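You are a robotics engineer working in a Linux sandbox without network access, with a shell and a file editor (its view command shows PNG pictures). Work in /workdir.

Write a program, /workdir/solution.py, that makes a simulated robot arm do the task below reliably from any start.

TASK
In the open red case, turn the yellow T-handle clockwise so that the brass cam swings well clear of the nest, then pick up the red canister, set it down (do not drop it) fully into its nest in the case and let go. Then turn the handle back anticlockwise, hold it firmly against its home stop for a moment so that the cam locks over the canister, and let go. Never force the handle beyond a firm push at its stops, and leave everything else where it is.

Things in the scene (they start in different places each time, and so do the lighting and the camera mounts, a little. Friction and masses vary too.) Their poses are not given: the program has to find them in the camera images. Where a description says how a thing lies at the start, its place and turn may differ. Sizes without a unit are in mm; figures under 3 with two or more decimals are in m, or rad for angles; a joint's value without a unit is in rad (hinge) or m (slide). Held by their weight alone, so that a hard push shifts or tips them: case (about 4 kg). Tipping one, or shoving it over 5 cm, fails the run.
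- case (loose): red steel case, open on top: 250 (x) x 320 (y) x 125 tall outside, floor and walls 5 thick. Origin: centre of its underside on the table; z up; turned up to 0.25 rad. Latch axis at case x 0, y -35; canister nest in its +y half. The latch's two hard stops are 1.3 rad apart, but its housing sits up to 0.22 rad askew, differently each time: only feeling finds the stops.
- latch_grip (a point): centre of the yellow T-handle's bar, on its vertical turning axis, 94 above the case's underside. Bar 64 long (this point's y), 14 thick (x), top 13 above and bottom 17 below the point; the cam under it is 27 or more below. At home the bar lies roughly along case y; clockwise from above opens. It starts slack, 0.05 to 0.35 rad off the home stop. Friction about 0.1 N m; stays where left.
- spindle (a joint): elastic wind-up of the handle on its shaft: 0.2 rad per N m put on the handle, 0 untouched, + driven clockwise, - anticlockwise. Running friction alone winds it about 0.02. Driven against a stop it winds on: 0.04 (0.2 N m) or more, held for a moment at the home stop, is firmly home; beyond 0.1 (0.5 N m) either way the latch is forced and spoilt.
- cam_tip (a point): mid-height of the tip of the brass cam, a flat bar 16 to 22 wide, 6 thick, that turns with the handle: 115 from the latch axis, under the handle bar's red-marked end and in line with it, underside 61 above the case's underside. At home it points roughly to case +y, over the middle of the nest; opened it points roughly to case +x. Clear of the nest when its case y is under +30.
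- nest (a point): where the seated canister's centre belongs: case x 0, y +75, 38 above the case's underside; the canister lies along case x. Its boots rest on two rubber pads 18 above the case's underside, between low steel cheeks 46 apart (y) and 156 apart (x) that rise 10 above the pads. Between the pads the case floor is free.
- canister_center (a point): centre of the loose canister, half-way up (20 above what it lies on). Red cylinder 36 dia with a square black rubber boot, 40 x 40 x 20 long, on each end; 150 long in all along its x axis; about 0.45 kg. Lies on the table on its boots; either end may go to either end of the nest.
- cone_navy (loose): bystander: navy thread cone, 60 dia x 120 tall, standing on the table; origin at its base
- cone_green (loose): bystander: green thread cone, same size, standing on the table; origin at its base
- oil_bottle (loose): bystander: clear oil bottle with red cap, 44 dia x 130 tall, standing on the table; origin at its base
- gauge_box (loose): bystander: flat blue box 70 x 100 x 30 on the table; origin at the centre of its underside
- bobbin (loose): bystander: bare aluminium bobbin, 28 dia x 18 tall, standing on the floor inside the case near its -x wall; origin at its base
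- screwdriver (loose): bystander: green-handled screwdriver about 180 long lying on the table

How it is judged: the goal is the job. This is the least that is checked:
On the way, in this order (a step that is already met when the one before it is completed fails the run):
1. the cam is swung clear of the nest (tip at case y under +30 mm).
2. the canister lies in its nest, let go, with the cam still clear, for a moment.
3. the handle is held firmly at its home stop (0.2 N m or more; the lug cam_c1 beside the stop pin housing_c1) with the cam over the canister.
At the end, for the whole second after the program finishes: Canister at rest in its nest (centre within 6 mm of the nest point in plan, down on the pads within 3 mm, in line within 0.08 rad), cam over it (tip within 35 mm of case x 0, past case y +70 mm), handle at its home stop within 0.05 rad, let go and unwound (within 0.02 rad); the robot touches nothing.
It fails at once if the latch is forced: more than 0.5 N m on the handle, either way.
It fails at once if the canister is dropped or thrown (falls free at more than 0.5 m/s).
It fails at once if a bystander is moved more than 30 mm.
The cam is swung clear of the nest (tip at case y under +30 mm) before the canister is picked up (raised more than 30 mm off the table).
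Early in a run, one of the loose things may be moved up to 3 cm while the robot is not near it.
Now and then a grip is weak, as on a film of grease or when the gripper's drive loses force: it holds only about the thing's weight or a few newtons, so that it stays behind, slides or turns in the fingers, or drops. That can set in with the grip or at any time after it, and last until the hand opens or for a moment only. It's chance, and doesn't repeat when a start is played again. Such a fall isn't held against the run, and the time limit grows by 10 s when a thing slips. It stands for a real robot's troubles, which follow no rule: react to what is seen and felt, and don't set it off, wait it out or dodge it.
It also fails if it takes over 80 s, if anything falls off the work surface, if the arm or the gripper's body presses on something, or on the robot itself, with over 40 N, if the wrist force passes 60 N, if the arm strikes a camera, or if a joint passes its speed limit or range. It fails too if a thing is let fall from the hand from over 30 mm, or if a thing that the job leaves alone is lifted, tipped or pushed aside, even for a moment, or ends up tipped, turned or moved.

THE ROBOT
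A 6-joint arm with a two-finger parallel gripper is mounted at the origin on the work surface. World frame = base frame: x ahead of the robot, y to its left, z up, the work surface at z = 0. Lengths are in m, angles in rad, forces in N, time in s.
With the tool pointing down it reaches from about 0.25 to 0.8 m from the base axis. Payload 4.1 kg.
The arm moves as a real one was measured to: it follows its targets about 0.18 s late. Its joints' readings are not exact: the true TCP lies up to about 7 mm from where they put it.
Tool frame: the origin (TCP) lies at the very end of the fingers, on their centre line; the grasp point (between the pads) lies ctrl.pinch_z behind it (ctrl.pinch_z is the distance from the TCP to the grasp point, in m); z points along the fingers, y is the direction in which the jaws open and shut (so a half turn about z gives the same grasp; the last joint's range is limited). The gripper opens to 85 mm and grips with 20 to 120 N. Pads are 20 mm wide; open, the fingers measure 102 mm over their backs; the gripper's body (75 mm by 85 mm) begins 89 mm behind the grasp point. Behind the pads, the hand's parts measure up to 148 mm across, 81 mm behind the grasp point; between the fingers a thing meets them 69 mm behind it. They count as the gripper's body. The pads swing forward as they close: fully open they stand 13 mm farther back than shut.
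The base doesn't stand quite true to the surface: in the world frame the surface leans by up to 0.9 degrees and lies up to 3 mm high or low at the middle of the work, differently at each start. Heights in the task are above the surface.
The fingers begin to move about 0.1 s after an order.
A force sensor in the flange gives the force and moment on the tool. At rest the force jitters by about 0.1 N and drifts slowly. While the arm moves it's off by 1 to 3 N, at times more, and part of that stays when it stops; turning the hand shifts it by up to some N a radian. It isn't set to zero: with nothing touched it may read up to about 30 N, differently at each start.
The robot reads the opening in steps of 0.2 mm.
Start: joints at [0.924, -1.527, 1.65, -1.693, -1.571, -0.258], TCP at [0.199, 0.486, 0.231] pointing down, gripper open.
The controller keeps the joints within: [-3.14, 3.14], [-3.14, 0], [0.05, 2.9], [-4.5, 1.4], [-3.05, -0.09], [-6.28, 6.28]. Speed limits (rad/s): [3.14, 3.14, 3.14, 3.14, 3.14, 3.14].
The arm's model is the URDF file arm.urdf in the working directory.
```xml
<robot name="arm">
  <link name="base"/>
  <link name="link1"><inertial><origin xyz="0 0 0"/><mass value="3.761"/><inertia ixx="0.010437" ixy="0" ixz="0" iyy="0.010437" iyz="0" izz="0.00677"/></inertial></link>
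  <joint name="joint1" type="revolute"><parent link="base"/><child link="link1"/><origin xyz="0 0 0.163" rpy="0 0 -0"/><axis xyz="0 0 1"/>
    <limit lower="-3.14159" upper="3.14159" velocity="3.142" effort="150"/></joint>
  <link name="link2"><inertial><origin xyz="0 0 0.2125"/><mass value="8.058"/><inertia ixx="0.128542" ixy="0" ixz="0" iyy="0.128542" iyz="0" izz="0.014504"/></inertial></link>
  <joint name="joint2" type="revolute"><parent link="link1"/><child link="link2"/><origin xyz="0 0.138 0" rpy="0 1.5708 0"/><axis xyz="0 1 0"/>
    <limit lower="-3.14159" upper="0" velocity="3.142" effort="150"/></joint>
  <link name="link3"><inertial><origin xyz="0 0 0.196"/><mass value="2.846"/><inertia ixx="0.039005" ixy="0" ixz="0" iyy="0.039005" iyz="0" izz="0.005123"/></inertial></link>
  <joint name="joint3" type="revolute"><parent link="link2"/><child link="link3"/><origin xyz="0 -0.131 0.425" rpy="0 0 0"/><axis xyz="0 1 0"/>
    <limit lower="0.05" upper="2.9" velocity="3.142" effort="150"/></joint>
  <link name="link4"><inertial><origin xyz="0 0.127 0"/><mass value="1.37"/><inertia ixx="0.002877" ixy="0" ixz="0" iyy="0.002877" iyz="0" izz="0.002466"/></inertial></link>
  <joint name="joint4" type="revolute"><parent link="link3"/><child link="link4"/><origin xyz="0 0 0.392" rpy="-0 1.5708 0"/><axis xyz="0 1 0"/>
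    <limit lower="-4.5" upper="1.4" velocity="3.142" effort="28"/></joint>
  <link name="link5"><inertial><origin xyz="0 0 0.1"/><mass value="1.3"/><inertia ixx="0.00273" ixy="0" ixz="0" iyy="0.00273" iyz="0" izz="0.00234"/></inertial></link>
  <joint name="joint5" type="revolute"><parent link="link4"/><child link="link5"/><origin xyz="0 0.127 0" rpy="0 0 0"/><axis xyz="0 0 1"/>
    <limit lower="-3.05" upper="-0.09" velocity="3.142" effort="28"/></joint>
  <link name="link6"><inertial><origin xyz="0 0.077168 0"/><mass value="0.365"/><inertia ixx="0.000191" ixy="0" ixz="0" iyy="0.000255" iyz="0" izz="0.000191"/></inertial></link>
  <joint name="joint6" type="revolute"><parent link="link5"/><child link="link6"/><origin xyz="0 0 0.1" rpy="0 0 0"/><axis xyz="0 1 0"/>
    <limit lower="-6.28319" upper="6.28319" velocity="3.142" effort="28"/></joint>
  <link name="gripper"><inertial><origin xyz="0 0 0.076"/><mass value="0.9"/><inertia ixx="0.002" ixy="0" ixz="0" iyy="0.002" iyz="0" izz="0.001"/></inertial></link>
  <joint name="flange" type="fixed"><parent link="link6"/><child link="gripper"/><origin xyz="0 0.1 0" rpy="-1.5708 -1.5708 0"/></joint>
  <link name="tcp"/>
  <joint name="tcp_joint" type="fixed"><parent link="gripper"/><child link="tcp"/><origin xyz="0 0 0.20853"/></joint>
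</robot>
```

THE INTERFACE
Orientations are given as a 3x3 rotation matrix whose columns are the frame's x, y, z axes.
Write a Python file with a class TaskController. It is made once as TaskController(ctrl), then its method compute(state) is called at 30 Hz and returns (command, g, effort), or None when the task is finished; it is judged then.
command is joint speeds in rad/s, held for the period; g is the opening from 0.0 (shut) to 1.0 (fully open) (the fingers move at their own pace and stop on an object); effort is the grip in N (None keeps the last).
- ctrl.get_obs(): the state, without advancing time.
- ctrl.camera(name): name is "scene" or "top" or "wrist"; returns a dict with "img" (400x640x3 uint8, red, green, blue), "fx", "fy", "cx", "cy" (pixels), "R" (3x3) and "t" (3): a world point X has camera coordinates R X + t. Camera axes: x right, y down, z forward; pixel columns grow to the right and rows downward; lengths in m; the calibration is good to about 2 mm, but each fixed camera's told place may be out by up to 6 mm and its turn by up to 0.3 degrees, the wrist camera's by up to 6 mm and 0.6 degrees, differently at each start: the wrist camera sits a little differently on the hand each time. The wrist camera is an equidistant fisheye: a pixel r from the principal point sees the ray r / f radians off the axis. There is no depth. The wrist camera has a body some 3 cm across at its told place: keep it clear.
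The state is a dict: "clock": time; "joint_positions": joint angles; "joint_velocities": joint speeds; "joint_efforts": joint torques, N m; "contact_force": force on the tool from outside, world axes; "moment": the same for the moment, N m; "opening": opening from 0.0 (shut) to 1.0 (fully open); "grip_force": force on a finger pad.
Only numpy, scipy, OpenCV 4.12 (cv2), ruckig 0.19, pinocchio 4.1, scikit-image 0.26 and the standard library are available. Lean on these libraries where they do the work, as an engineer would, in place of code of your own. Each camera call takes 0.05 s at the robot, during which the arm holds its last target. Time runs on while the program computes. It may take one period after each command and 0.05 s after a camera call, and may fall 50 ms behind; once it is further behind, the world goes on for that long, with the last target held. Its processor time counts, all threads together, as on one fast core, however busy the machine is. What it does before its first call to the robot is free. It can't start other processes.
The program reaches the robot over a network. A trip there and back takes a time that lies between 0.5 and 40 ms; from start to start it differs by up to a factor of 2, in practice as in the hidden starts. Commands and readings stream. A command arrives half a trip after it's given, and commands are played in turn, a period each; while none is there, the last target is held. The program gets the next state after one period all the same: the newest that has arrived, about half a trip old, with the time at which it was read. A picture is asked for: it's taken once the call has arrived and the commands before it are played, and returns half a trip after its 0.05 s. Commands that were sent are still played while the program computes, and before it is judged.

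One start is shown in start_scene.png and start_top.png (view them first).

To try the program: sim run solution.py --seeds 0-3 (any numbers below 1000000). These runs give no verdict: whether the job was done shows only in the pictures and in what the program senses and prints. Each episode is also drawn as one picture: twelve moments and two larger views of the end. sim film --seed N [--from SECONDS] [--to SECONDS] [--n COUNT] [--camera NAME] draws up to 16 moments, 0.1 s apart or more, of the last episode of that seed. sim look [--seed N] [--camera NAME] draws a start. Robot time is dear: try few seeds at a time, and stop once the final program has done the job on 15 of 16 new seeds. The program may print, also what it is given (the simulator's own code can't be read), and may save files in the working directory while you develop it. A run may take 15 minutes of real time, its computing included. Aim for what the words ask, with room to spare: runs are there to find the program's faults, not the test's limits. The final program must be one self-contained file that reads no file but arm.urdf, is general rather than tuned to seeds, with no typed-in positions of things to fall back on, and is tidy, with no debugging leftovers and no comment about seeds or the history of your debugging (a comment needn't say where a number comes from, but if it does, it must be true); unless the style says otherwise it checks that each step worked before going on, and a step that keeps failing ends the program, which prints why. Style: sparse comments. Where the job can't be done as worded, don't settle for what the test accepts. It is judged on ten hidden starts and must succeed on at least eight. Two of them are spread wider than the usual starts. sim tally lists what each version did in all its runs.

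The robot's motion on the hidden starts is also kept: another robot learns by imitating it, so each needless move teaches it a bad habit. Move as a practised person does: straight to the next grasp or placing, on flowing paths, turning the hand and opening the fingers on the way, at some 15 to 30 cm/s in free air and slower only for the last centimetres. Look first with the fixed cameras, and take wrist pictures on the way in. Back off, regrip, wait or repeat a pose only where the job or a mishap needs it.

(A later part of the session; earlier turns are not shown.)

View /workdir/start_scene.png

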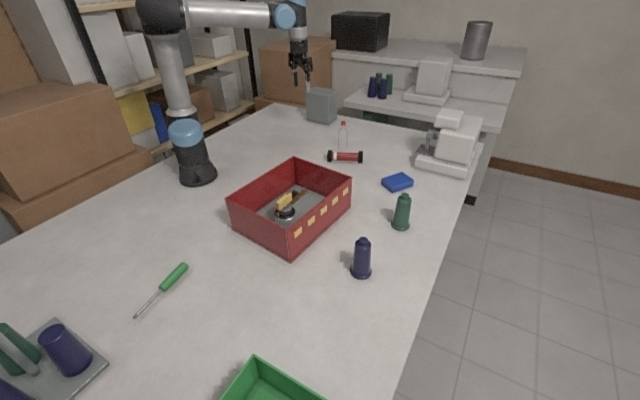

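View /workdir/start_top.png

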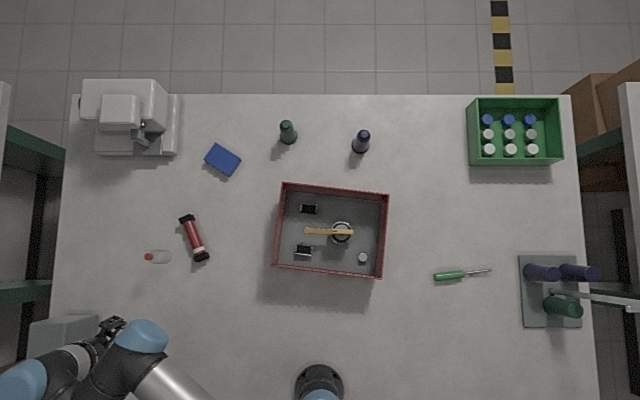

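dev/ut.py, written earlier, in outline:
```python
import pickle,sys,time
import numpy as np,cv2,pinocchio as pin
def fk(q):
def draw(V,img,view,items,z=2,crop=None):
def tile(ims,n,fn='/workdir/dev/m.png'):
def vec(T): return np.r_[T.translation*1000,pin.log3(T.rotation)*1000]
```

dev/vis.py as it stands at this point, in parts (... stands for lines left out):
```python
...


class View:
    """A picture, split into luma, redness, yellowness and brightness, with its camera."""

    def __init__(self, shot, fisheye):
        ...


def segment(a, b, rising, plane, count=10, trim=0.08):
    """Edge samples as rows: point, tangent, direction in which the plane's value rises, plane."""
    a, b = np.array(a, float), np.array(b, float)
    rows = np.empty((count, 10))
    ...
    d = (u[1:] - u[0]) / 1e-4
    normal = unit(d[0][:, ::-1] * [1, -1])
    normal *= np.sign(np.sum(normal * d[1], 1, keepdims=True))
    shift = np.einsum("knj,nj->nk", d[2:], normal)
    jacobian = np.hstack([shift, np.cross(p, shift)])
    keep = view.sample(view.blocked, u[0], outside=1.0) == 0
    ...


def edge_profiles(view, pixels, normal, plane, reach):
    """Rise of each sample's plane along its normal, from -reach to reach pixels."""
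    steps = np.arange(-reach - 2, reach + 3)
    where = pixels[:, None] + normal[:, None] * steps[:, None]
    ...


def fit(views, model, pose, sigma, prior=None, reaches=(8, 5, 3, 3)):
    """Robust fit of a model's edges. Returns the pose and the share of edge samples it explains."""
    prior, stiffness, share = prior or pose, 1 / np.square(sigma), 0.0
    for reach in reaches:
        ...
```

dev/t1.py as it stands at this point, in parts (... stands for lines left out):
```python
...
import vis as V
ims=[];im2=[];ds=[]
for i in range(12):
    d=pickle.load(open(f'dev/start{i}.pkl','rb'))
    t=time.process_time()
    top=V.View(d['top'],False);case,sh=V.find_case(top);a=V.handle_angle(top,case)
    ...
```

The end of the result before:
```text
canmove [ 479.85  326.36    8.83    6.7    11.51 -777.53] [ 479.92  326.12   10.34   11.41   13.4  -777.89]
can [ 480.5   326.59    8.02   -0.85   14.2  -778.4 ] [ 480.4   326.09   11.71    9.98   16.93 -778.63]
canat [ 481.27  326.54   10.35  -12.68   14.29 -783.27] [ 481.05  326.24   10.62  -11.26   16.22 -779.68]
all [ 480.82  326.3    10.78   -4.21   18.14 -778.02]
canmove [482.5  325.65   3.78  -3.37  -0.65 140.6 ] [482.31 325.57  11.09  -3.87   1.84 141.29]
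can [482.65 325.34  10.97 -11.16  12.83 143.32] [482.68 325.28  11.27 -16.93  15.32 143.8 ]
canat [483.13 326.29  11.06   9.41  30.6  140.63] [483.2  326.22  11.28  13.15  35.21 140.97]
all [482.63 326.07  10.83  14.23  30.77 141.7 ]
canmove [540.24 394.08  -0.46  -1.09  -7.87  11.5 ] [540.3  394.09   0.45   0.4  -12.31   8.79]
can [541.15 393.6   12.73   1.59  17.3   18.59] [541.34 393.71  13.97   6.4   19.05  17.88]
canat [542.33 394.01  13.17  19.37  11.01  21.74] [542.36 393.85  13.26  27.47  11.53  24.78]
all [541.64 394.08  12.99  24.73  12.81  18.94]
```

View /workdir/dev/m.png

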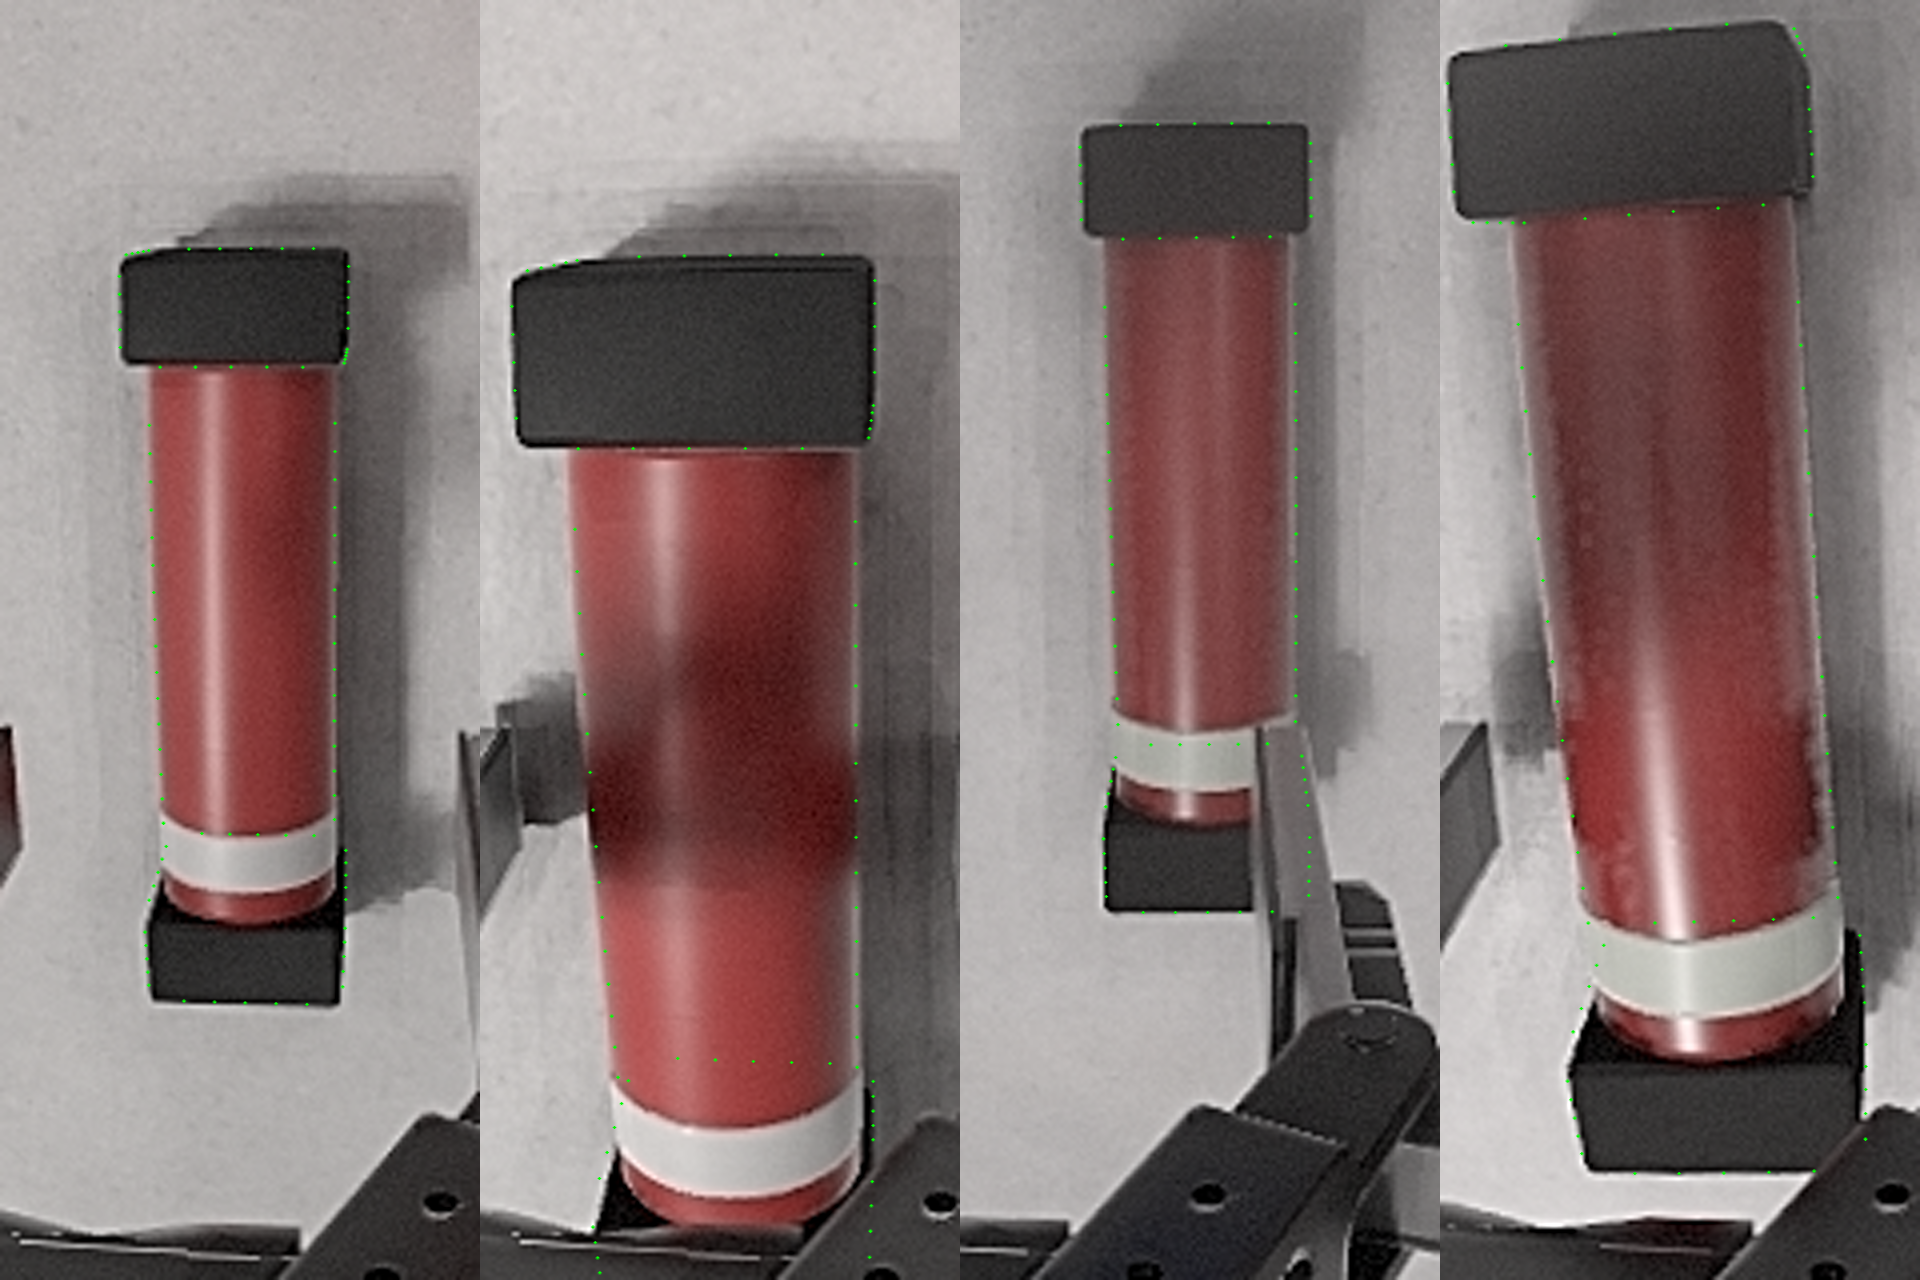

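```bash
cd /workdir; cat > solution.py <<'E'
"""Open the latch, seat the canister in its nest and lock the latch over it.

Poses come from fitting edge models to the pictures; the latch's stops and the seat are felt.
Hand poses are upright: the tool frame turned half a turn about its x, so that z points up.
"""
from collections import deque

import cv2
import numpy as np
import pinocchio as pin
from ruckig import InputParameter, Ruckig, Synchronization, Trajectory

cv2.setNumThreads(1)

DT = 1 / 30
STROKE = 0.085
FLIP = pin.SE3(np.diag([1.0, -1.0, -1.0]), np.zeros(3))
PAD_TIP, PAD_LENGTH, PAD_RUBBER, PAD_BACK = 0.0165, 0.058, 0.0015, 0.007

CASE_HALF, WALL, RIM = np.array([0.125, 0.160]), 0.005, 0.125
GRIP, NEST = np.array([0.0, -0.035, 0.094]), np.array([0.0, 0.075, 0.038])
BAR_HALF, BAR_TOP, CAM_TOP = 0.032, 0.107, 0.067
CAN_HALF, CAN_RADIUS, BOOT_HALF, BOOT_LENGTH, BEVEL = 0.075, 0.018, 0.020, 0.020, 0.0003

# Latch angles run clockwise from case +y.
LATCH_TRAVEL, LATCH_SKEW, LATCH_SLACK, CAM_CLEAR = 1.3, 0.22, 0.35, 1.02
LATCH_STIFFNESS, HOME_TORQUE = 3.3, 0.32  # N m per rad through shaft and pads; N m
TURN_SPEED, FEEL_SPEED = 1.1, 0.2

SPEED, YAW_SPEED, CRUISE = 0.28, 1.4, 0.165
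HANDLE_GAP, HANDLE_DEPTH, HANDLE_EFFORT = 0.044, 0.012, 40.0
CAN_GAP, CAN_DEPTH, CAN_EFFORT = 0.058, 0.011, 60.0
TRIES = 4

LUMA, RED, YELLOW, BRIGHT = range(4)
FLAT = np.array([0.02, 0.02, 0.002, 0.002, 0.002, 0.2])
RESTING = np.array([0.02, 0.02, 0.01, 0.015, 0.015, 0.1])
TUMBLED = np.array([0.02, 0.02, 0.03, 0.3, 0.3, 0.2])


class GiveUp(Exception):
    pass


class Lost(Exception):
    """The canister is not in the hand, or not where it was thought to be."""


# ---------------------------------------------------------------- geometry

def wrap(angle, period=2 * np.pi):
    return (angle + period / 2) % period - period / 2


def unit(v):
    return v / np.sqrt(np.sum(v * v, axis=-1, keepdims=True))


def frame(position=(0, 0, 0), yaw=0.0, pitch=0.0, roll=0.0):
    return pin.SE3(pin.rpy.rpyToMatrix(float(roll), float(pitch), float(yaw)), np.array(position, float))


def apply(pose, points):
    return points @ pose.rotation.T + pose.translation


def lean(pose):
    """The horizontal rotation vector that tips world z onto the pose's z."""
    x, y, z = pose.rotation[:, 2]
    return np.array([-y, x]) * np.arctan2(np.hypot(x, y), z) / (np.hypot(x, y) + 1e-12)


def heading(pose):
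    level = pin.exp3(np.r_[-lean(pose), 0]) @ pose.rotation
    return np.arctan2(level[1, 0], level[0, 0])


def box_corners(low, high):
    return np.stack(np.meshgrid(*zip(low, high)), -1).reshape(-1, 3)


def clearance(hand, gap, case):
    """Least distance from the hand's outline to the case's walls and the handle."""
    outline = np.array([[0.01, gap / 2 + 0.009, 0], [0.01, gap / 2 + 0.012, 0.05], [0.02, gap / 2 + 0.03, 0.07],
                        [0.02, 0.07, 0.10], [0.038, 0.043, 0.108], [0.038, 0.043, 0.15]])
    side = np.linspace(outline[:-1], outline[1:], 8).reshape(-1, 3)
    points = np.vstack([side * [sx, sy, 1] for sx in (-1, 1) for sy in (-1, 1)])
    p = apply(case.inverse() * hand, points)
    to_wall = np.abs(np.max(np.abs(p[:, :2]) - CASE_HALF + WALL / 2, axis=1)) - WALL / 2
    to_handle = np.linalg.norm(p[:, :2] - GRIP[:2], axis=1) - BAR_HALF
    return min(np.maximum(to_wall, p[:, 2] - RIM).min(), np.maximum(to_handle, p[:, 2] - BAR_TOP).min())


# ---------------------------------------------------------------- vision

class View:
    """A picture, split into luma, redness, yellowness and brightness, with its camera."""

    def __init__(self, shot, fisheye):
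        self.fisheye = fisheye
        self.f = np.array([shot["fx"], shot["fy"]])
        self.c = np.array([shot["cx"], shot["cy"]])
        self.pose = pin.SE3(np.array(shot["R"], float), np.array(shot["t"], float)).inverse()
        r, g, b = (plane.astype(np.float32) for plane in cv2.split(shot["img"]))
        self.planes = [0.3 * r + 0.59 * g + 0.11 * b, np.maximum(r - g - np.maximum(g - b, 0), 0), g - b, np.maximum(r, g)]
        self.hidden = np.zeros(r.shape, np.float32)
        self.hand = None

    def project(self, points):
        p = (points - self.pose.translation) @ self.pose.rotation
        if not self.fisheye:
            return self.c + self.f * p[..., :2] / p[..., 2:]
        r = np.hypot(p[..., :1], p[..., 1:2]) + 1e-12
        return self.c + self.f * p[..., :2] * np.arctan2(r, p[..., 2:]) / r

    def sample(self, image, pixels, outside=0.0):
        grid = pixels.astype(np.float32).reshape(-1, pixels.shape[-2], 2)
        return cv2.remap(image, grid, None, cv2.INTER_LINEAR, borderValue=outside).reshape(pixels.shape[:-1])

    def hide(self, pose, low, high):
        hull = cv2.convexHull(np.rint(self.project(apply(pose, box_corners(low, high)))).astype(np.int32))
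        cv2.fillConvexPoly(self.hidden, hull, 1.0)

    def hide_hand(self, gap):
        tip = PAD_TIP * (gap / STROKE) ** 2
        for s in (-1, 1):
            self.hide(self.hand, [-0.011, s * (gap / 2 - 0.001), tip], [0.012, s * (gap / 2 + 0.012), tip + 0.07])
            self.hide(self.hand, [-0.02, s * (gap / 2 - 0.003), tip + 0.07], [0.021, s * (gap / 2 + 0.04), 0.13])
            self.hide(self.hand, [-0.03, 0, 0.1], [0.021, s * 0.08, 0.14])


def segment(a, b, rising, plane, count=10, trim=0.08):
    """Edge samples as rows: point, tangent, direction in which the plane's value rises, plane."""
    a, b = np.array(a, float), np.array(b, float)
    rows = np.empty((count, 10))
    rows[:, :3] = a + (trim + np.arange(count)[:, None] * (1 - 2 * trim) / (count - 1)) * (b - a)
    rows[:, 3:] = [*unit(b - a), *rising, plane]
    return rows


def case_edges(eye):
    rows, axes = [], np.eye(3)
    for i in (0, 1):
        for s in (-1, 1):
            out, run, up = s * axes[i], axes[1 - i] * (CASE_HALF[1 - i] - WALL), axes[2]
            outer, inner = out * CASE_HALF[i], out * (CASE_HALF[i] - WALL)
            heights = (RIM, WALL) if s * eye[i] < CASE_HALF[i] else (0.0, RIM)
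            for mid, rising in ((outer + heights[0] * up, -out), (inner + heights[1] * up, out)):
                rows.append(segment(mid - run, mid + run, rising, RED, 24, 0.04))
    rows = np.vstack(rows)
    p = rows[:, :3]
    at_rim = p + (eye - p) * (RIM - p[:, 2:]) / (eye[2] - p[:, 2:])
    return rows[(p[:, 2] != WALL) | np.all(np.abs(at_rim[:, :2]) < CASE_HALF - WALL, axis=1)]


def canister_edges(eye):
    axes, rows = np.eye(3), []
    towards = unit(eye * [0, 1, 1])
    across = np.array([0, -towards[2], towards[1]])
    radius, body = CAN_RADIUS - BEVEL, CAN_HALF - BOOT_LENGTH
    sine = min(radius / np.hypot(eye[1], eye[2]), 0.9)
    half = np.array([BOOT_LENGTH / 2, BOOT_HALF, BOOT_HALF]) - BEVEL
    for s in (-1, 1):
        out = sine * towards + s * np.sqrt(1 - sine ** 2) * across
        rows.append(segment(radius * out - body * axes[0], radius * out + body * axes[0], -out, RED, 12, 0.14))
        centre = s * (CAN_HALF - BOOT_LENGTH / 2) * axes[0]
        for i, j, k in ((0, 1, 2), (1, 2, 0), (2, 0, 1)):
            for si, sj in ((-1, -1), (-1, 1), (1, -1), (1, 1)):
                if (si * (eye[i] - centre[i]) > half[i]) != (sj * (eye[j] - centre[j]) > half[j]):
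                    out = si * axes[i] + sj * axes[j]
                    mid, run = centre + out * half, axes[k] * half
                    rows.append(segment(mid - run, mid + run, out, BRIGHT, 6, 0.18))
    rows = np.vstack(rows)
    p, ray = rows[:, :3], eye - rows[:, :3]
    t = -np.sum(p[:, 1:] * ray[:, 1:], axis=1) / np.sum(ray[:, 1:] ** 2, axis=1)
    nearest = p + t[:, None] * ray
    behind_body = (t > 0) & (np.hypot(nearest[:, 1], nearest[:, 2]) < CAN_RADIUS + 0.001) & (np.abs(nearest[:, 0]) < body)
    return rows[(rows[:, 9] == RED) | ~behind_body]


def pad_edges(eye):
    """The fully open hand's pads."""
    rows, rear = [], PAD_TIP + PAD_LENGTH
    for s in (-1, 1):
        face, out = s * STROKE / 2, np.array([0, s, 0])
        rubber, back = face + s * PAD_RUBBER, face + s * PAD_BACK
        rows += [segment([0.01, rubber, PAD_TIP], [0.01, rubber, rear], out, LUMA, 14),
                 segment([0.01, face, PAD_TIP], [0.01, back, PAD_TIP], [0, 0, -1], LUMA, 8, 0.15),
                 segment([0.01, face, PAD_TIP], [-0.01, face, PAD_TIP], -out, LUMA, 10),
                 segment([-0.01, face, PAD_TIP], [-0.01, face, rear], -out, LUMA, 14)]
    return np.vstack(rows)


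def image_edges(view, pose, rows):
    """Pixels, normals, pose Jacobians and planes of the edge samples that are in plain view."""
    p = rows[:, :3]
    moved = np.stack([p, p + 1e-4 * rows[:, 3:6], p + 1e-4 * rows[:, 6:9], *(p + 1e-4 * a for a in np.eye(3))])
    u = view.project(apply(pose, moved))
    d = (u[1:] - u[0]) / 1e-4
    normal = unit(d[0][:, ::-1] * [1, -1])
    normal *= np.sign(np.sum(normal * d[1], axis=1, keepdims=True))
    shift = np.einsum("knj,nj->nk", d[2:], normal)
    keep = view.sample(view.hidden, u[0], outside=1.0) == 0
    return u[0][keep], normal[keep], np.hstack([shift, np.cross(p, shift)])[keep], rows[keep, 9].astype(int)


def edge_profiles(view, pixels, normal, plane, reach):
    """Rise of each sample's plane along its normal, from -reach to reach pixels."""
    where = pixels[:, None] + normal[:, None] * np.arange(-reach - 2, reach + 3)[:, None]
    where = np.clip(where, 0, np.array(view.hidden.shape[::-1]) - 1)
    rise = np.zeros((len(pixels), 2 * reach + 1))
    for k in np.unique(plane):
        v = view.sample(view.planes[k], where[plane == k])
        near, far = v[:, 3:-1] - v[:, 1:-3], v[:, 4:] - v[:, :-4]
        rise[plane == k] = (near + far) / 2 if k == RED else near  # colour edges are blurred
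    return rise


def fit(view, model, pose, sigma, reaches=(10, 6, 3, 3)):
    """Robust fit of a model's edges. Returns the pose and the share of edge samples it explains."""
    prior, stiffness, share = pose, 1 / np.square(sigma), 0.0
    for turn, reach in enumerate(reaches):
        if turn % 2 == 0:
            rows = model(pose.actInv(view.pose.translation))
        pixels, normal, jacobian, plane = image_edges(view, pose, rows)
        if len(pixels) < 25:
            return prior, 0.0
        rise, steps, n = edge_profiles(view, pixels, normal, plane, reach + 1), np.arange(-reach, reach + 1), np.arange(len(pixels))
        peaks = rise[:, 1:-1] * (rise[:, 1:-1] >= np.maximum(rise[:, :-2], rise[:, 2:]))
        best = (peaks * np.exp(-0.5 * (steps / reach) ** 2)).argmax(1)
        a, b, c = (rise[n, best + k] for k in range(3))
        gap = steps[best] + np.clip((c - a) / (2 * np.maximum(2 * b - a - c, 1e-6)), -0.5, 0.5)
        strength = np.clip((peaks[n, best] - 3) / 10, 0, 1)
        back = pose.inverse() * prior
        pull, delta = stiffness * np.r_[back.translation, pin.log3(back.rotation)], np.zeros(6)
        for width in np.geomspace(reach / 2, 0.7, 5):
            weighted = jacobian.T * strength / (1 + ((gap - jacobian @ delta) / width) ** 2)
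            delta = np.linalg.solve(weighted @ jacobian + np.diag(stiffness), weighted @ gap + pull)
        pose = pose * pin.SE3(pin.exp3(delta[3:]), delta[:3])
        share = np.mean((np.abs(gap - jacobian @ delta) < 1.5) & (strength > 0.1))
    return pose, share


def fit_pads(view, hand):
    """Where the hand truly is in a wrist picture, given where it is told to be."""
    pixels, normal, jacobian, plane = image_edges(view, hand, pad_edges(None))
    shifts = np.mgrid[-10:11, -10:11].reshape(2, -1).T * 0.001
    offsets = np.rint(shifts @ jacobian[:, :2].T).astype(int)
    reach = np.abs(offsets).max()
    rise = cv2.GaussianBlur(np.clip(edge_profiles(view, pixels, normal, plane, reach), 0, 25), (9, 1), 2.0)
    shift = shifts[rise[np.arange(len(pixels)), offsets + reach].sum(1).argmax()]
    return fit(view, pad_edges, hand * frame([*shift, 0]), np.repeat([0.005, 0.006], 3), (4, 3, 2, 2))


def case_pattern(x, y):
    out = np.maximum(x - CASE_HALF[0], y - CASE_HALF[1])
    return [(np.abs(out + 0.005) < 0.008, np.abs(out - 0.018) < 0.008)]


def canister_pattern(x, y):
    body, boot = (x < 0.055) & (y < 0.016), (np.abs(x - 0.065) < 0.01) & (y < 0.02)
    return [(body, (x < 0.085) & (y < 0.04) & ((x > 0.06) | (y > 0.025))),
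            (boot, (np.abs(x - 0.067) < 0.025) & (y < 0.034) & ~boot)]


def match(view, pattern, size, around, span, yaws, step):
    """Best place for a red (and dark) pattern in the xy plane of a frame, within span of its origin."""
    k = int(size / step)
    nx, ny = (np.broadcast_to(span, 2) / step).astype(int)
    x, y = np.mgrid[-k - nx:k + nx + 1, -k - ny:k + ny + 1] * step
    pixels = view.project(apply(around, np.dstack([x, y, 0 * x])))
    seen = 1 - view.sample(view.hidden, pixels, outside=1.0)
    plans = [seen * np.clip(view.sample(view.planes[RED], pixels) / 25, 0, 1),
             seen * np.log(150 / (20 + view.sample(view.planes[BRIGHT], pixels))) / 2]
    x, y = np.mgrid[-k:k + 1, -k:k + 1] * step
    best = -np.inf, around
    for yaw in yaws:
        c, s = np.cos(yaw), np.sin(yaw)
        layers = zip(plans, pattern(np.abs(c * x + s * y), np.abs(c * y - s * x)))
        scores = sum(cv2.matchTemplate(plan, np.float32(on / on.sum() - off / off.sum()), cv2.TM_CCORR)
                     for plan, (on, off) in layers)
        _, score, _, (j, i) = cv2.minMaxLoc(scores)
        if score > best[0]:
            best = score, around * frame([(i - nx) * step, (j - ny) * step, 0], yaw)
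    return best[1]


def find_case(view, around, span, turn, sigma):
    up = frame([0, 0, RIM])
    rim = match(view, case_pattern, 0.24, around * up, span, np.arange(-turn, turn + 0.01, 0.06), 0.007)
    return fit(view, case_edges, rim * up.inverse(), sigma, (14, 8, 4, 3) if view.fisheye else (5, 3, 3))


def find_canister(view, around, span, turn, sigma):
    pose = match(view, canister_pattern, 0.1, around, span, np.arange(-turn, turn + 0.01, 0.15), 0.005)
    return fit(view, canister_edges, pose, sigma, (10, 6, 3, 3) if view.fisheye else (4, 3, 2))


def latch_angle(view, case):
    """The cam's angle from where the picture is yellow, or None if it does not show."""
    angles = np.arange(-0.5, 1.8, 0.01)
    along, across = (a.ravel() for a in np.meshgrid(np.linspace(0.05, 0.105, 12), np.linspace(-0.011, 0.011, 9)))
    s, c = np.sin(angles)[:, None], np.cos(angles)[:, None]
    x, y = s * along + c * across, GRIP[1] + c * along - s * across
    pixels = view.project(apply(case, np.dstack([x, y, np.full_like(x, CAM_TOP - 0.002)])))
    score = np.clip(view.sample(view.planes[YELLOW], pixels), 0, 40).mean(1)
    score -= np.median(score)
    weight = np.clip(score - 0.7 * score.max(), 0, None)
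    return angles @ weight / weight.sum() if score.max() > 8 else None


# ---------------------------------------------------------------- motion

class Axes:
    """Coordinates that move together, jerk-limited, to a goal that may change at any time."""

    def __init__(self, position, acceleration, jerk):
        self.p = np.array(position, float, ndmin=1)
        n = len(self.p)
        self.v, self.a, self.goal, self.left = np.zeros(n), np.zeros(n), self.p, 0.0
        self.solver, self.path, self.plan = Ruckig(n), Trajectory(n), InputParameter(n)
        self.plan.max_acceleration, self.plan.max_jerk = [acceleration] * n, [jerk] * n
        self.plan.synchronization = Synchronization.Phase

    def go(self, goal, speed):
        plan, self.goal = self.plan, np.array(goal, float, ndmin=1)
        way = np.abs(self.goal - self.p) + 1e-9
        plan.current_position, plan.current_velocity, plan.current_acceleration = self.p, self.v, self.a
        plan.target_position, plan.max_velocity = self.goal, [speed * way.max() / np.linalg.norm(way)] * len(way)
        self.solver.calculate(plan, self.path)
        self.left = self.path.duration

    def step(self):
        if self.left > 0:
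            self.left = max(self.left - DT, 0.0)
            self.p, self.v, self.a = map(np.array, self.path.at_time(self.path.duration - self.left))
            if self.left == 0:
                self.v, self.a = 0 * self.v, 0 * self.a

    def distance(self):
        return np.linalg.norm(self.goal - self.p)


class Robot:
    """The hand's reference pose, its tracking and what the arm feels."""

    def __init__(self, state):
        self.model = pin.buildModelFromUrdf("arm.urdf")
        self.data, self.tcp = self.model.createData(), self.model.getFrameId("tcp")
        self.history = deque(maxlen=6)
        self.sense(state)
        self.q = np.array(state["joint_positions"], float)
        self.xy, self.z = Axes(self.hand.translation[:2], 0.8, 5.0), Axes(self.hand.translation[2], 0.9, 7.0)
        self.yaw, self.tilt = Axes(heading(self.hand), 5.0, 50.0), Axes(lean(self.hand), 2.0, 15.0)
        self.gap, self.effort = STROKE, HANDLE_EFFORT

    def forward(self, q):
        pin.framesForwardKinematics(self.model, self.data, np.array(q, float))
        return self.data.oMf[self.tcp].copy()

    def sense(self, state):
        self.hand = self.forward(state["joint_positions"]) * FLIP
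        self.opening, self.squeeze = state["opening"] * STROKE, state["grip_force"]
        self.history.append(np.r_[state["contact_force"], state["moment"]])

    def wrench(self, samples=2):
        return np.mean(list(self.history)[-samples:], axis=0)

    def hand_yaw(self):
        return self.yaw.p[0] + wrap(heading(self.hand) - self.yaw.p[0])

    def aim(self, goal):
        """Head for a pose in all but height, turning on the way."""
        self.xy.go(goal.translation[:2], SPEED)
        turn = wrap(heading(goal) - self.yaw.p[0])
        pace = max(abs(turn) / max(self.xy.left - 0.55, 0.2), abs(self.yaw.v[0]), 0.1)
        self.yaw.go(self.yaw.p + turn, min(pace, YAW_SPEED))
        self.tilt.go(lean(goal), 0.5)

    def halt(self):
        self.xy.go(self.xy.p + self.xy.v * 0.2, SPEED)
        self.z.go(self.z.p + self.z.v * 0.15, SPEED)
        self.yaw.go(self.yaw.p + self.yaw.v * 0.15, YAW_SPEED)

    def time_to_aim(self):
        return max(self.xy.left, self.yaw.left, self.tilt.left)

    def command(self):
        for axes in (self.xy, self.z, self.yaw, self.tilt):
            axes.step()
        rotation = pin.exp3(np.r_[self.tilt.p, 0]) @ frame(yaw=self.yaw.p[0]).rotation
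        goal, q = pin.SE3(rotation, np.r_[self.xy.p, self.z.p]) * FLIP, self.q.copy()
        for _ in range(2):
            error = pin.log6(self.forward(q).inverse() * goal).vector
            jacobian = pin.computeFrameJacobian(self.model, self.data, q, self.tcp)
            q += jacobian.T @ np.linalg.solve(jacobian @ jacobian.T + 1e-5 * np.eye(6), error)
        speed = (q - self.q) / DT
        speed /= max(1.0, np.abs(speed).max() / 2.4)
        self.q = self.q + speed * DT
        return speed, self.gap / STROKE, self.effort


def pause(seconds):
    for _ in range(round(seconds / DT)):
        yield


# ---------------------------------------------------------------- the job

class TaskController:
    """Each step is a generator that yields once per control period."""

    def __init__(self, ctrl):
        self.ctrl = ctrl
        self.robot = Robot(ctrl.get_obs())
        self.case = self.canister = self.held = None
        self.angle = self.open_stop = self.mount = self.mount_fix = None
        self.disturbed = False
        self.job = self.run()

    def compute(self, state):
        self.robot.sense(state)
        try:
            next(self.job)
        except StopIteration:
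            return None
        return self.robot.command()

    def run(self):
        try:
            self.survey()
            yield from self.open_latch()
            yield from self.stow_canister()
            yield from self.lock_latch()
            print("Done: the canister is seated and the latch is home.")
        except GiveUp as reason:
            print(f"Stopped: {reason}.")
            self.robot.halt()
            yield from pause(0.6)

    # ---- looking

    def survey(self):
        top, wrist = View(self.ctrl.camera("top"), False), View(self.ctrl.camera("wrist"), True)
        told = self.robot.hand
        seen, share = fit_pads(wrist, told)
        self.mount = told.inverse() * wrist.pose
        self.mount_fix = (seen if share > 0.5 else told).inverse() * wrist.pose
        self.case, share = find_case(top, frame([0.52, 0, 0]), (0.3, 0.45), 0.48, FLAT)
        self.angle = latch_angle(top, self.case)
        if share < 0.45 or self.angle is None:
            raise GiveUp("the case and its latch are not to be seen")
        self.canister, share = self.scan_table(top)
        if share < 0.45:
            raise GiveUp("the canister is not to be seen")

    def scan_table(self, view):
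        return find_canister(view, frame([0.5, 0, BOOT_HALF]), (0.38, 0.68), 1.5, FLAT)

    def wrist_view(self):
        view = View(self.ctrl.camera("wrist"), True)
        view.hand = view.pose * self.mount.inverse()
        view.pose = view.hand * self.mount_fix
        view.hide_hand(self.robot.opening)
        return view

    def see_case(self, view):
        pose, share = fit(view, case_edges, self.case, RESTING)
        if share < 0.8:
            yield
            pose, share = max((pose, share), find_case(view, self.case, 0.06, 0.12, RESTING), key=lambda f: f[1])
        if share > 0.6:
            self.case = pose
            angle = latch_angle(view, pose)
            self.angle = self.angle if angle is None else angle
        return share > 0.6

    def see_canister(self, view, guess):
        sigma = TUMBLED if self.disturbed else RESTING
        best = fit(view, canister_edges, guess, sigma)
        if best[1] < 0.85:
            yield
            best = max(best, find_canister(view, guess, 0.055, 0.45, sigma), key=lambda f: f[1])
        if self.disturbed and best[1] < 0.85:
            best = yield from self.try_attitudes(view, best)
        return best

    def try_attitudes(self, view, best):
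        start = best[0]
        for pitch, roll in ((0.3, 0), (-0.3, 0), (0.7, 0), (-0.7, 0), (0, 0.5), (0, -0.5)):
            yield
            pose, share = fit(view, canister_edges, start * frame(pitch=pitch, roll=roll), TUMBLED, (16, 10, 6, 4, 3, 3))
            if share > best[1] + 0.03:
                best = pose, share
        return best

    def search_canister(self):
        """After a mishap: rise, and look for the canister at every height it may have come to rest."""
        robot = self.robot
        self.disturbed = True
        robot.halt()
        robot.gap = CAN_GAP
        yield from pause(0.3)
        robot.z.go(max(robot.z.p[0], 0.11 if robot.z.p[0] < 0.07 and not self.over_case() else CRUISE), SPEED)
        yield from pause(robot.z.left + 0.4)
        for _ in range(3):
            view, found = self.wrist_view(), []
            for height in (0.02, 0.05, 0.09, 0.14):
                below = frame([*robot.xy.p, self.case.translation[2] + height])
                found.append(find_canister(view, below, 0.25, 1.5, TUMBLED))
                yield
            pose, share = yield from self.try_attitudes(view, max(found, key=lambda f: f[1]))
            if share < 0.55:
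                pose, share = self.scan_table(View(self.ctrl.camera("top"), False))
            if share >= 0.55:
                self.canister = pose
                return
            robot.z.go(robot.z.p + 0.07, SPEED)
            robot.aim(frame([*(robot.xy.p - 0.08 * unit(robot.xy.p)), 0], robot.yaw.p[0]))
            yield from pause(robot.time_to_aim() + 0.3)
        raise GiveUp("the canister slipped and cannot be found")

    def over_case(self, margin=0.0):
        return np.all(np.abs(self.case.actInv(self.robot.hand.translation)[:2]) < CASE_HALF + margin)

    # ---- moving

    def approach(self, goal, look, leave, cruise, standoff):
        """Arc over to standoff above goal(), with a look on the way over and one on the way down."""
        robot = self.robot
        if robot.z.p[0] < cruise:
            robot.z.go(cruise, SPEED)
        while robot.z.p[0] < min(leave, cruise - 0.001):
            yield
        robot.aim(goal())
        if robot.z.p[0] > cruise:
            robot.z.go(cruise, max((robot.z.p[0] - cruise) / max(robot.xy.left - 0.5, 0.3), 0.02))
        while robot.time_to_aim() > 0.55:
            yield
        yield from look()
        robot.aim(goal())
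        while robot.xy.distance() > 0.015 or robot.yaw.distance() > 0.08 or robot.tilt.distance() > 0.05:
            yield
        robot.z.go(goal().translation[2] + standoff, 0.2)
        while robot.z.left > 0.22:
            yield
        if not (yield from look()):
            yield from pause(0.3)
            if not (yield from look()):
                return False
        robot.aim(goal())
        while robot.xy.distance() > 0.003:
            yield
        return True

    def lower(self, height, pace, limit):
        """Go down to a height at pace(height left); stop and return True on meeting a force."""
        robot, free = self.robot, self.robot.wrench(6)[2]
        while robot.hand.translation[2] > height + 0.0015:
            robot.z.go(height, pace(robot.z.p[0] - height))
            yield
            if robot.wrench()[2] - free > limit:
                robot.z.go(robot.hand.translation[2], 0.1)
                return True
        return False

    def close(self, width, effort):
        """Close gently on a thing of known width; True if it is held firmly."""
        robot, free = self.robot, self.robot.wrench(4)[2]
        robot.effort, robot.gap = effort, min(robot.gap, width + 0.008)
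        for _ in range(45):
            yield
            if robot.opening < width + 0.02:
                robot.gap = max(robot.gap - 0.002, 0.0)
            if robot.wrench()[2] - free > 8:
                robot.z.go(robot.z.goal + 0.0002, 0.05)
            if robot.squeeze > 0.8 * effort or robot.opening < width - 0.008:
                break
        robot.gap = 0.0
        yield from pause(0.1)
        return self.holding(width, effort)

    def holding(self, width, effort):
        return abs(self.robot.opening - width + 0.002) < 0.005 and self.robot.squeeze > 0.55 * effort

    def let_go(self, gap):
        robot = self.robot
        robot.gap = gap
        for _ in range(45):
            yield
            if robot.opening > gap - 0.014 and robot.squeeze < 1:
                return
        raise GiveUp("the fingers do not open")

    # ---- the latch

    def handle_pose(self):
        return self.case * frame(GRIP - [0, 0, HANDLE_DEPTH], np.pi / 2 - self.angle)

    def look_at_case(self):
        view = self.wrist_view()
        yield
        return (yield from self.see_case(view))

    def reach_handle(self, look, leave, cruise):
        robot = self.robot
        if not (yield from self.approach(self.handle_pose, look, leave, cruise, 0.028)):
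            raise GiveUp("the case cannot be made out from above the handle")
        robot.gap = HANDLE_GAP
        if (yield from self.lower(self.handle_pose().translation[2], lambda left: 0.04 + 2 * left, 12.0)):
            raise GiveUp("something is in the way of the handle")

    def turn_to_stop(self, sense, first, last, torque, hold):
        """Turn (sense 1 opens) to the stop that lies between two angles and press on it, regripping after a slip."""
        robot = self.robot
        for _ in range(TRIES):
            free = robot.wrench(4)
            firm = yield from self.close(0.014, HANDLE_EFFORT)
            if firm:
                firm = yield from self.drive_handle(sense, first, last, torque, hold, free)
            yield from self.let_go(HANDLE_GAP)
            if firm:
                return
            print("The grip on the handle gave way; taking hold again.")
            yield from pause(0.3)
            yield from self.look_at_case()
            robot.aim(self.handle_pose())
            yield from pause(robot.time_to_aim() + 0.25)
        raise GiveUp("the handle cannot be held")

    def drive_handle(self, sense, first, last, torque, hold, free):
        robot = self.robot
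        start, centre, opening = robot.yaw.p[0], robot.xy.goal, robot.opening
        clear_run, full_run = sense * (first - self.angle), sense * (last - self.angle)
        friction, pressed, touched = deque([0.11] * 5, maxlen=15), 0.0, None
        for _ in range(round(10 / DT)):
            load = robot.wrench() - free
            felt, turned = sense * load[5], sense * (start - robot.hand_yaw())
            if not self.holding(0.014, HANDLE_EFFORT) or robot.opening > opening + 0.002:
                robot.yaw.go(robot.hand_yaw(), TURN_SPEED)
                return False
            # Yield sideways, so that the hand turns about the latch's own axis.
            drift = robot.xy.goal + 0.0012 * DT * np.array([-load[4], load[3]]) - centre
            robot.xy.go(centre + np.clip(drift, -0.005, 0.005), 0.02)
            if touched is None and felt > np.median(friction) + (0.04 if turned > clear_run - 0.03 else 0.12):
                touched = turned
            if touched is None:
                if felt > 0.04:
                    friction.append(felt)
                if turned > full_run:
                    raise GiveUp("the latch's stop was not felt")
                left = max(clear_run - sense * (start - robot.yaw.p[0]) - 0.04, 0.0)
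                robot.yaw.go(start - sense * (full_run + 0.1), min(np.sqrt(FEEL_SPEED ** 2 + 6 * left), TURN_SPEED))
            else:
                pressed = pressed + DT if felt > 0.8 * torque else 0.0
                if pressed > hold:
                    break
                robot.yaw.go(robot.hand_yaw() - sense * (torque - felt) / LATCH_STIFFNESS, 2 * FEEL_SPEED)
            yield
        else:
            return False
        self.angle += sense * (turned - felt / LATCH_STIFFNESS)
        robot.yaw.go(robot.hand_yaw() + sense * (felt - 0.02) / LATCH_STIFFNESS, 2 * FEEL_SPEED)
        yield from pause(robot.yaw.left)
        return True

    def open_latch(self):
        robot = self.robot
        robot.gap = HANDLE_GAP
        yield from self.reach_handle(self.look_at_case, CRUISE - 0.02, CRUISE)
        first = max(min(self.angle, LATCH_SKEW + LATCH_SLACK) - LATCH_SLACK, -LATCH_SKEW) + LATCH_TRAVEL
        first = self.open_stop or first
        yield from self.turn_to_stop(1, first - 0.03, LATCH_TRAVEL + LATCH_SKEW + 0.15, 0.18, 0.0)
        self.open_stop = self.angle
        robot.z.go(CRUISE, SPEED)
        yield from pause(0.1)
        seen = yield from self.look_at_case()
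        if not seen or self.angle < CAM_CLEAR:
            raise GiveUp("the cam did not swing clear of the nest")
        self.open_stop = self.angle

    def lock_latch(self):
        home = self.open_stop - LATCH_TRAVEL
        for _ in range(2):
            yield from self.reach_handle(self.look_at_case, BAR_TOP + 0.005, self.case.translation[2] + BAR_TOP + 0.03)
            yield from self.turn_to_stop(-1, home + 0.06, home - 0.2, HOME_TORQUE, 0.8)
            self.robot.z.go(CRUISE, 0.2)
            yield from pause(self.robot.z.left + 0.2)
            if (yield from self.look_at_case()) and abs(self.angle - home) < 0.08:
                return
        raise GiveUp("the handle does not come to its home stop")

    # ---- the canister

    def handiest(self, options, gap):
        """Of (hand pose, cost) options, the one that clears the case with the least turning and leaning."""
        def cost(option):
            hand, extra = option
            turning = abs(wrap(heading(hand) - self.robot.yaw.p[0])) + abs(wrap(heading(hand) - heading(self.case)))
            leaning = np.linalg.norm(lean(hand))
            if leaning > 0.9:
                return np.inf
            return extra + 0.1 * turning + 3 * leaning + 500 * max(0.006 - clearance(hand, gap, self.case), 0)

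        return min(options, key=cost)[0]

    def plan_grasp(self):
        """The grasp and its finger gap: upright at the middle unless the case is in the way."""
        axis = self.canister.rotation[:, 0]
        pitch = np.clip(-np.arcsin(axis[2]), -0.6, 0.6) if self.disturbed else 0.0
        level = frame(self.canister.translation, np.arctan2(axis[1], axis[0]), pitch)
        down = frame([0, 0, -CAN_DEPTH])
        hand = self.handiest([(level * frame(yaw=flip) * down, 0) for flip in (0, np.pi)], CAN_GAP)
        if clearance(hand, CAN_GAP, self.case) > 0.006:
            return hand, CAN_GAP
        gap = CAN_GAP - 0.01
        options = [(level * frame([shift, 0, 0], flip, 0, roll) * down, 20 * abs(shift))
                   for flip in (0, np.pi) for shift in (0, -0.025, 0.025) for roll in np.linspace(-0.45, 0.45, 7)]
        return self.handiest(options, gap), gap

    def pick(self):
        robot = self.robot
        grasp, robot.gap = self.plan_grasp()

        def look():
            nonlocal grasp
            view = self.wrist_view()
            yield
            pose, share = yield from self.see_canister(view, self.canister)
            if share > 0.55:
                self.canister = pose
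                grasp, robot.gap = self.plan_grasp()
            return share > 0.55

        near = np.linalg.norm(grasp.translation[:2] - robot.xy.p) < 0.04
        cruise = max(robot.z.p[0], grasp.translation[2] + 0.05) if near else CRUISE
        if not (yield from self.approach(lambda: grasp, look, BAR_TOP + 0.012, cruise, 0.034)):
            raise Lost
        if clearance(grasp, robot.gap, self.case) < 0:
            raise GiveUp("the canister lies too close to the case to be grasped")
        if (yield from self.lower(grasp.translation[2], lambda left: 0.03 + 2.5 * left, 10.0)):
            if robot.hand.translation[2] > grasp.translation[2] + 0.005:
                raise Lost
        for _ in range(2):
            if (yield from self.close(2 * CAN_RADIUS, CAN_EFFORT)):
                self.held = robot.hand.inverse() * self.canister
                return
            yield from self.let_go(CAN_GAP - 0.006)
        raise Lost

    def seat_pose(self):
        nest = self.case * frame(NEST)
        return self.handiest([(nest * frame(yaw=flip, roll=quarter * np.pi / 2) * self.held.inverse(), 0)
                              for flip in (0, np.pi) for quarter in range(4)], CAN_GAP - 0.006)

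    def look_at_load(self):
        view = self.wrist_view()
        yield
        pose, share = fit(view, canister_edges, view.hand * self.held, RESTING * [1, 1, 0.3, 1, 2, 1], (6, 4, 3, 3))
        if share < 0.65:
            pose, share = yield from self.try_attitudes(view, (pose, share))
            self.disturbed = True
        if share > 0.45:
            self.held = view.hand.inverse() * pose
        corner = np.array([CAN_HALF, BOOT_HALF, BOOT_HALF]) + 0.003
        view.hide(view.hand * self.held, -corner, corner)
        yield
        return (yield from self.see_case(view)) and share > 0.45

    def place(self):
        robot = self.robot
        leave = RIM + (0.02 if self.over_case(0.13) else -0.035)
        if not (yield from self.approach(self.seat_pose, self.look_at_load, leave, CRUISE, 0.022)):
            raise GiveUp("the canister and its nest cannot be made out")
        for _ in range(3):
            seat = self.seat_pose().translation[2]
            yield from self.lower(seat - 0.007, lambda left: max(0.015, 3 * (left - 0.009)), 5.5)
            if robot.hand.translation[2] < seat + 0.006:
                return
            print("The canister caught on the nest's cheeks; lining it up again.")
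            robot.z.go(seat + 0.022, 0.1)
            yield from pause(robot.z.left + 0.2)
            yield from self.look_at_load()
            robot.aim(self.seat_pose())
            yield from pause(robot.time_to_aim())
        raise GiveUp("the canister does not go into its nest")

    def while_held(self, step):
        for _ in step:
            yield
            if self.robot.opening < 2 * CAN_RADIUS - 0.01:
                raise Lost

    def seated(self):
        """Look, on the way up from the nest, whether the canister lies in it."""
        self.robot.z.go(self.case.translation[2] + BAR_TOP + 0.03, SPEED)
        yield from pause(0.42)
        view = self.wrist_view()
        yield
        yield from self.see_case(view)
        yield
        nest = self.case * frame(NEST)
        pose, share = fit(view, canister_edges, nest, RESTING * [1, 1, 0.5, 2, 3, 1], (6, 4, 3, 3))
        off = nest.inverse() * pose
        return share > 0.5 and np.all(np.abs(off.translation) < [0.005, 0.005, 0.006]) and np.all(np.abs(off.rotation[1:, 0]) < 0.06)

    def stow_canister(self):
        for _ in range(TRIES):
            try:
                if self.angle < CAM_CLEAR:
                    yield from self.open_latch()
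                yield from self.pick()
                yield from self.while_held(self.place())
                yield from self.let_go(CAN_GAP - 0.004)
                if (yield from self.seated()):
                    return
                print("The canister is not seated; picking it up again.")
            except Lost:
                print("The canister is not in the hand; looking for it.")
            yield from self.search_canister()
        raise GiveUp("the canister could not be seated")
E
cat > dev/hook.py <<'E'

import pickle, os, time, sys, traceback
_Base=TaskController; _fit=fit; _FITS=[]
def fit(view,model,pose,sigma,*a):
    t=time.process_time();p,s=_fit(view,model,pose,sigma,*a)
    _FITS.append(dict(view=view._id,model=model.__name__,pose=p.homogeneous,share=s,cam=view.pose.homogeneous,hand=None if view.hand is None else view.hand.homogeneous,cpu=time.process_time()-t))
    return p,s
_PICS=[];_init=View.__init__;_NOW=[0,'']
def _vi(s,shot,fe):
    _init(s,shot,fe);s._id=len(_PICS);_PICS.append((shot,fe,_NOW[0],_NOW[1]))
View.__init__=_vi
_print=print;_MSG=[]
def print(*a):
    _MSG.append('%.1f '%_NOW[0]+' '.join(map(str,a)));_print(_MSG[-1])
class TaskController(_Base):
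    def __init__(s,c):
        super().__init__(c);s.log=[];s.f0=c.get_obs()['contact_force']
    def stack(s):
        g=s.job;out=[]
        while g is not None and getattr(g,'gi_frame',None):
            out.append(g.gi_code.co_name)
            g=g.gi_frame.f_locals['step'] if out[-1]=='while_held' else g.gi_yieldfrom
        return '/'.join(out[1:])
    def inject(s,st,out): return out
    def compute(s,st):
        _NOW[:]=st['clock'],s.stack();t=time.process_time()
        try: out=super().compute(st)
        except Exception: print(traceback.format_exc());out=None
        r=s.robot
        s.log.append(dict(st,tag=s.stack(),cpu=time.process_time()-t,ref=np.r_[r.xy.p,r.z.p,r.yaw.p,r.tilt.p],angle=s.angle,gap=r.gap))
        if out is None:
            name='r%06d'%int(abs(_PICS[0][0]['t'][0]*1e8)%1e6)
            pickle.dump((s.log,_PICS,_FITS,_MSG),open(f'dev/{name}.pkl','wb'));_print('log',name)
            return None
        return s.inject(st,out)
E
cat > dev/go.sh <<'E'
cd /workdir; cat solution.py dev/hook.py $2 > dev/logged.py; sim run dev/logged.py --seeds $1 | grep -v -e drawn -e printed: | sed 's/(forces smoothed.*limit)//' | tee dev/last.txt
E
cat > dev/t1.py <<'E'
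from ut import *
sys.path.insert(0,'/workdir')
import solution as V, os
os.chdir('/workdir')
class C:
    def __init__(s,d):s.d=d
    def get_obs(s):return s.d['obs']
    def camera(s,n):return s.d[n]
for i in range(12):
    d=pickle.load(open(f'dev/start{i}.pkl','rb'))
    c=V.TaskController(C(d));t=time.process_time();c.survey();t=time.process_time()-t
    top=V.View(d['top'],False)
    print(i,'%.2f'%t,vec(c.case)[[0,1,5]],'%.2f'%c.angle,vec(c.canister)[[0,1,5]],'%.2f'%c.scan_table(top)[1],vec(c.mount*c.mount_fix.inverse()))
E
python dev/t1.py
```

```text
0 0.11 [ 549.25  -94.2  -249.13] 0.31 [551.57 416.42  18.53] 0.94 [-2.24 -3.04  1.91  3.23  0.93  2.4 ]
1 0.10 [633.38  35.04 225.32] 0.40 [460.54 347.14 137.83] 0.92 [-1.8   2.69  0.22  2.51 -2.34  3.86]
2 0.11 [478.76 -40.16  37.16] 0.24 [ 431.32  389.55 1417.33] 0.99 [ 1.13 -1.4   2.14  3.06 -1.73 -0.49]
3 0.10 [ 548.83  -14.42 -206.03] -0.08 [ 478.04  319.54 -768.06] 1.00 [-3.52 -2.42 -1.68 -2.13 -2.26 -1.99]
4 0.07 [ 640.57  -25.49 -215.68] 0.06 [  521.1    342.67 -1431.39] 0.95 [ 1.72 -1.46 -5.13 -1.35 -1.6   3.64]
5 0.07 [ 636.3   -71.62 -114.64] 0.03 [539.44 230.86 956.09] 0.97 [ 5.06 -2.9  -3.2  -0.27 -1.89 -4.23]
6 0.08 [ 578.64  -52.01 -139.08] 0.18 [ 556.76  341.14 -198.13] 1.00 [ 0.23  0.16  0.73  0.9  -2.72  3.79]
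7 0.08 [526.97 -17.   -59.26] 0.18 [  442.92   424.63 -1133.96] 0.97 [ 0.29 -3.13  3.66  2.37 -3.25  3.54]
8 0.08 [461.98 -29.52 142.47] 0.22 [557.93 394.72 718.07] 1.00 [-0.75  0.57  0.37 -0.6  -5.46 -1.72]
9 0.10 [ 534.68 -137.72  136.51] -0.03 [ 488.97  385.94 1049.34] 0.93 [ 1.08 -3.96  0.75 -1.42 -0.89  1.06]
10 0.10 [ 429.32 -162.1  -233.07] 0.02 [ 396.93  450.28 1434.29] 0.98 [-4.06 -3.49 -3.29 -2.18 -2.19 -3.24]
11 0.10 [ 634.21  -38.89 -178.05] 0.16 [ 475.62  248.13 -436.25] 0.94 [-2.65  2.55 -3.23  2.02  0.03  3.87]
```

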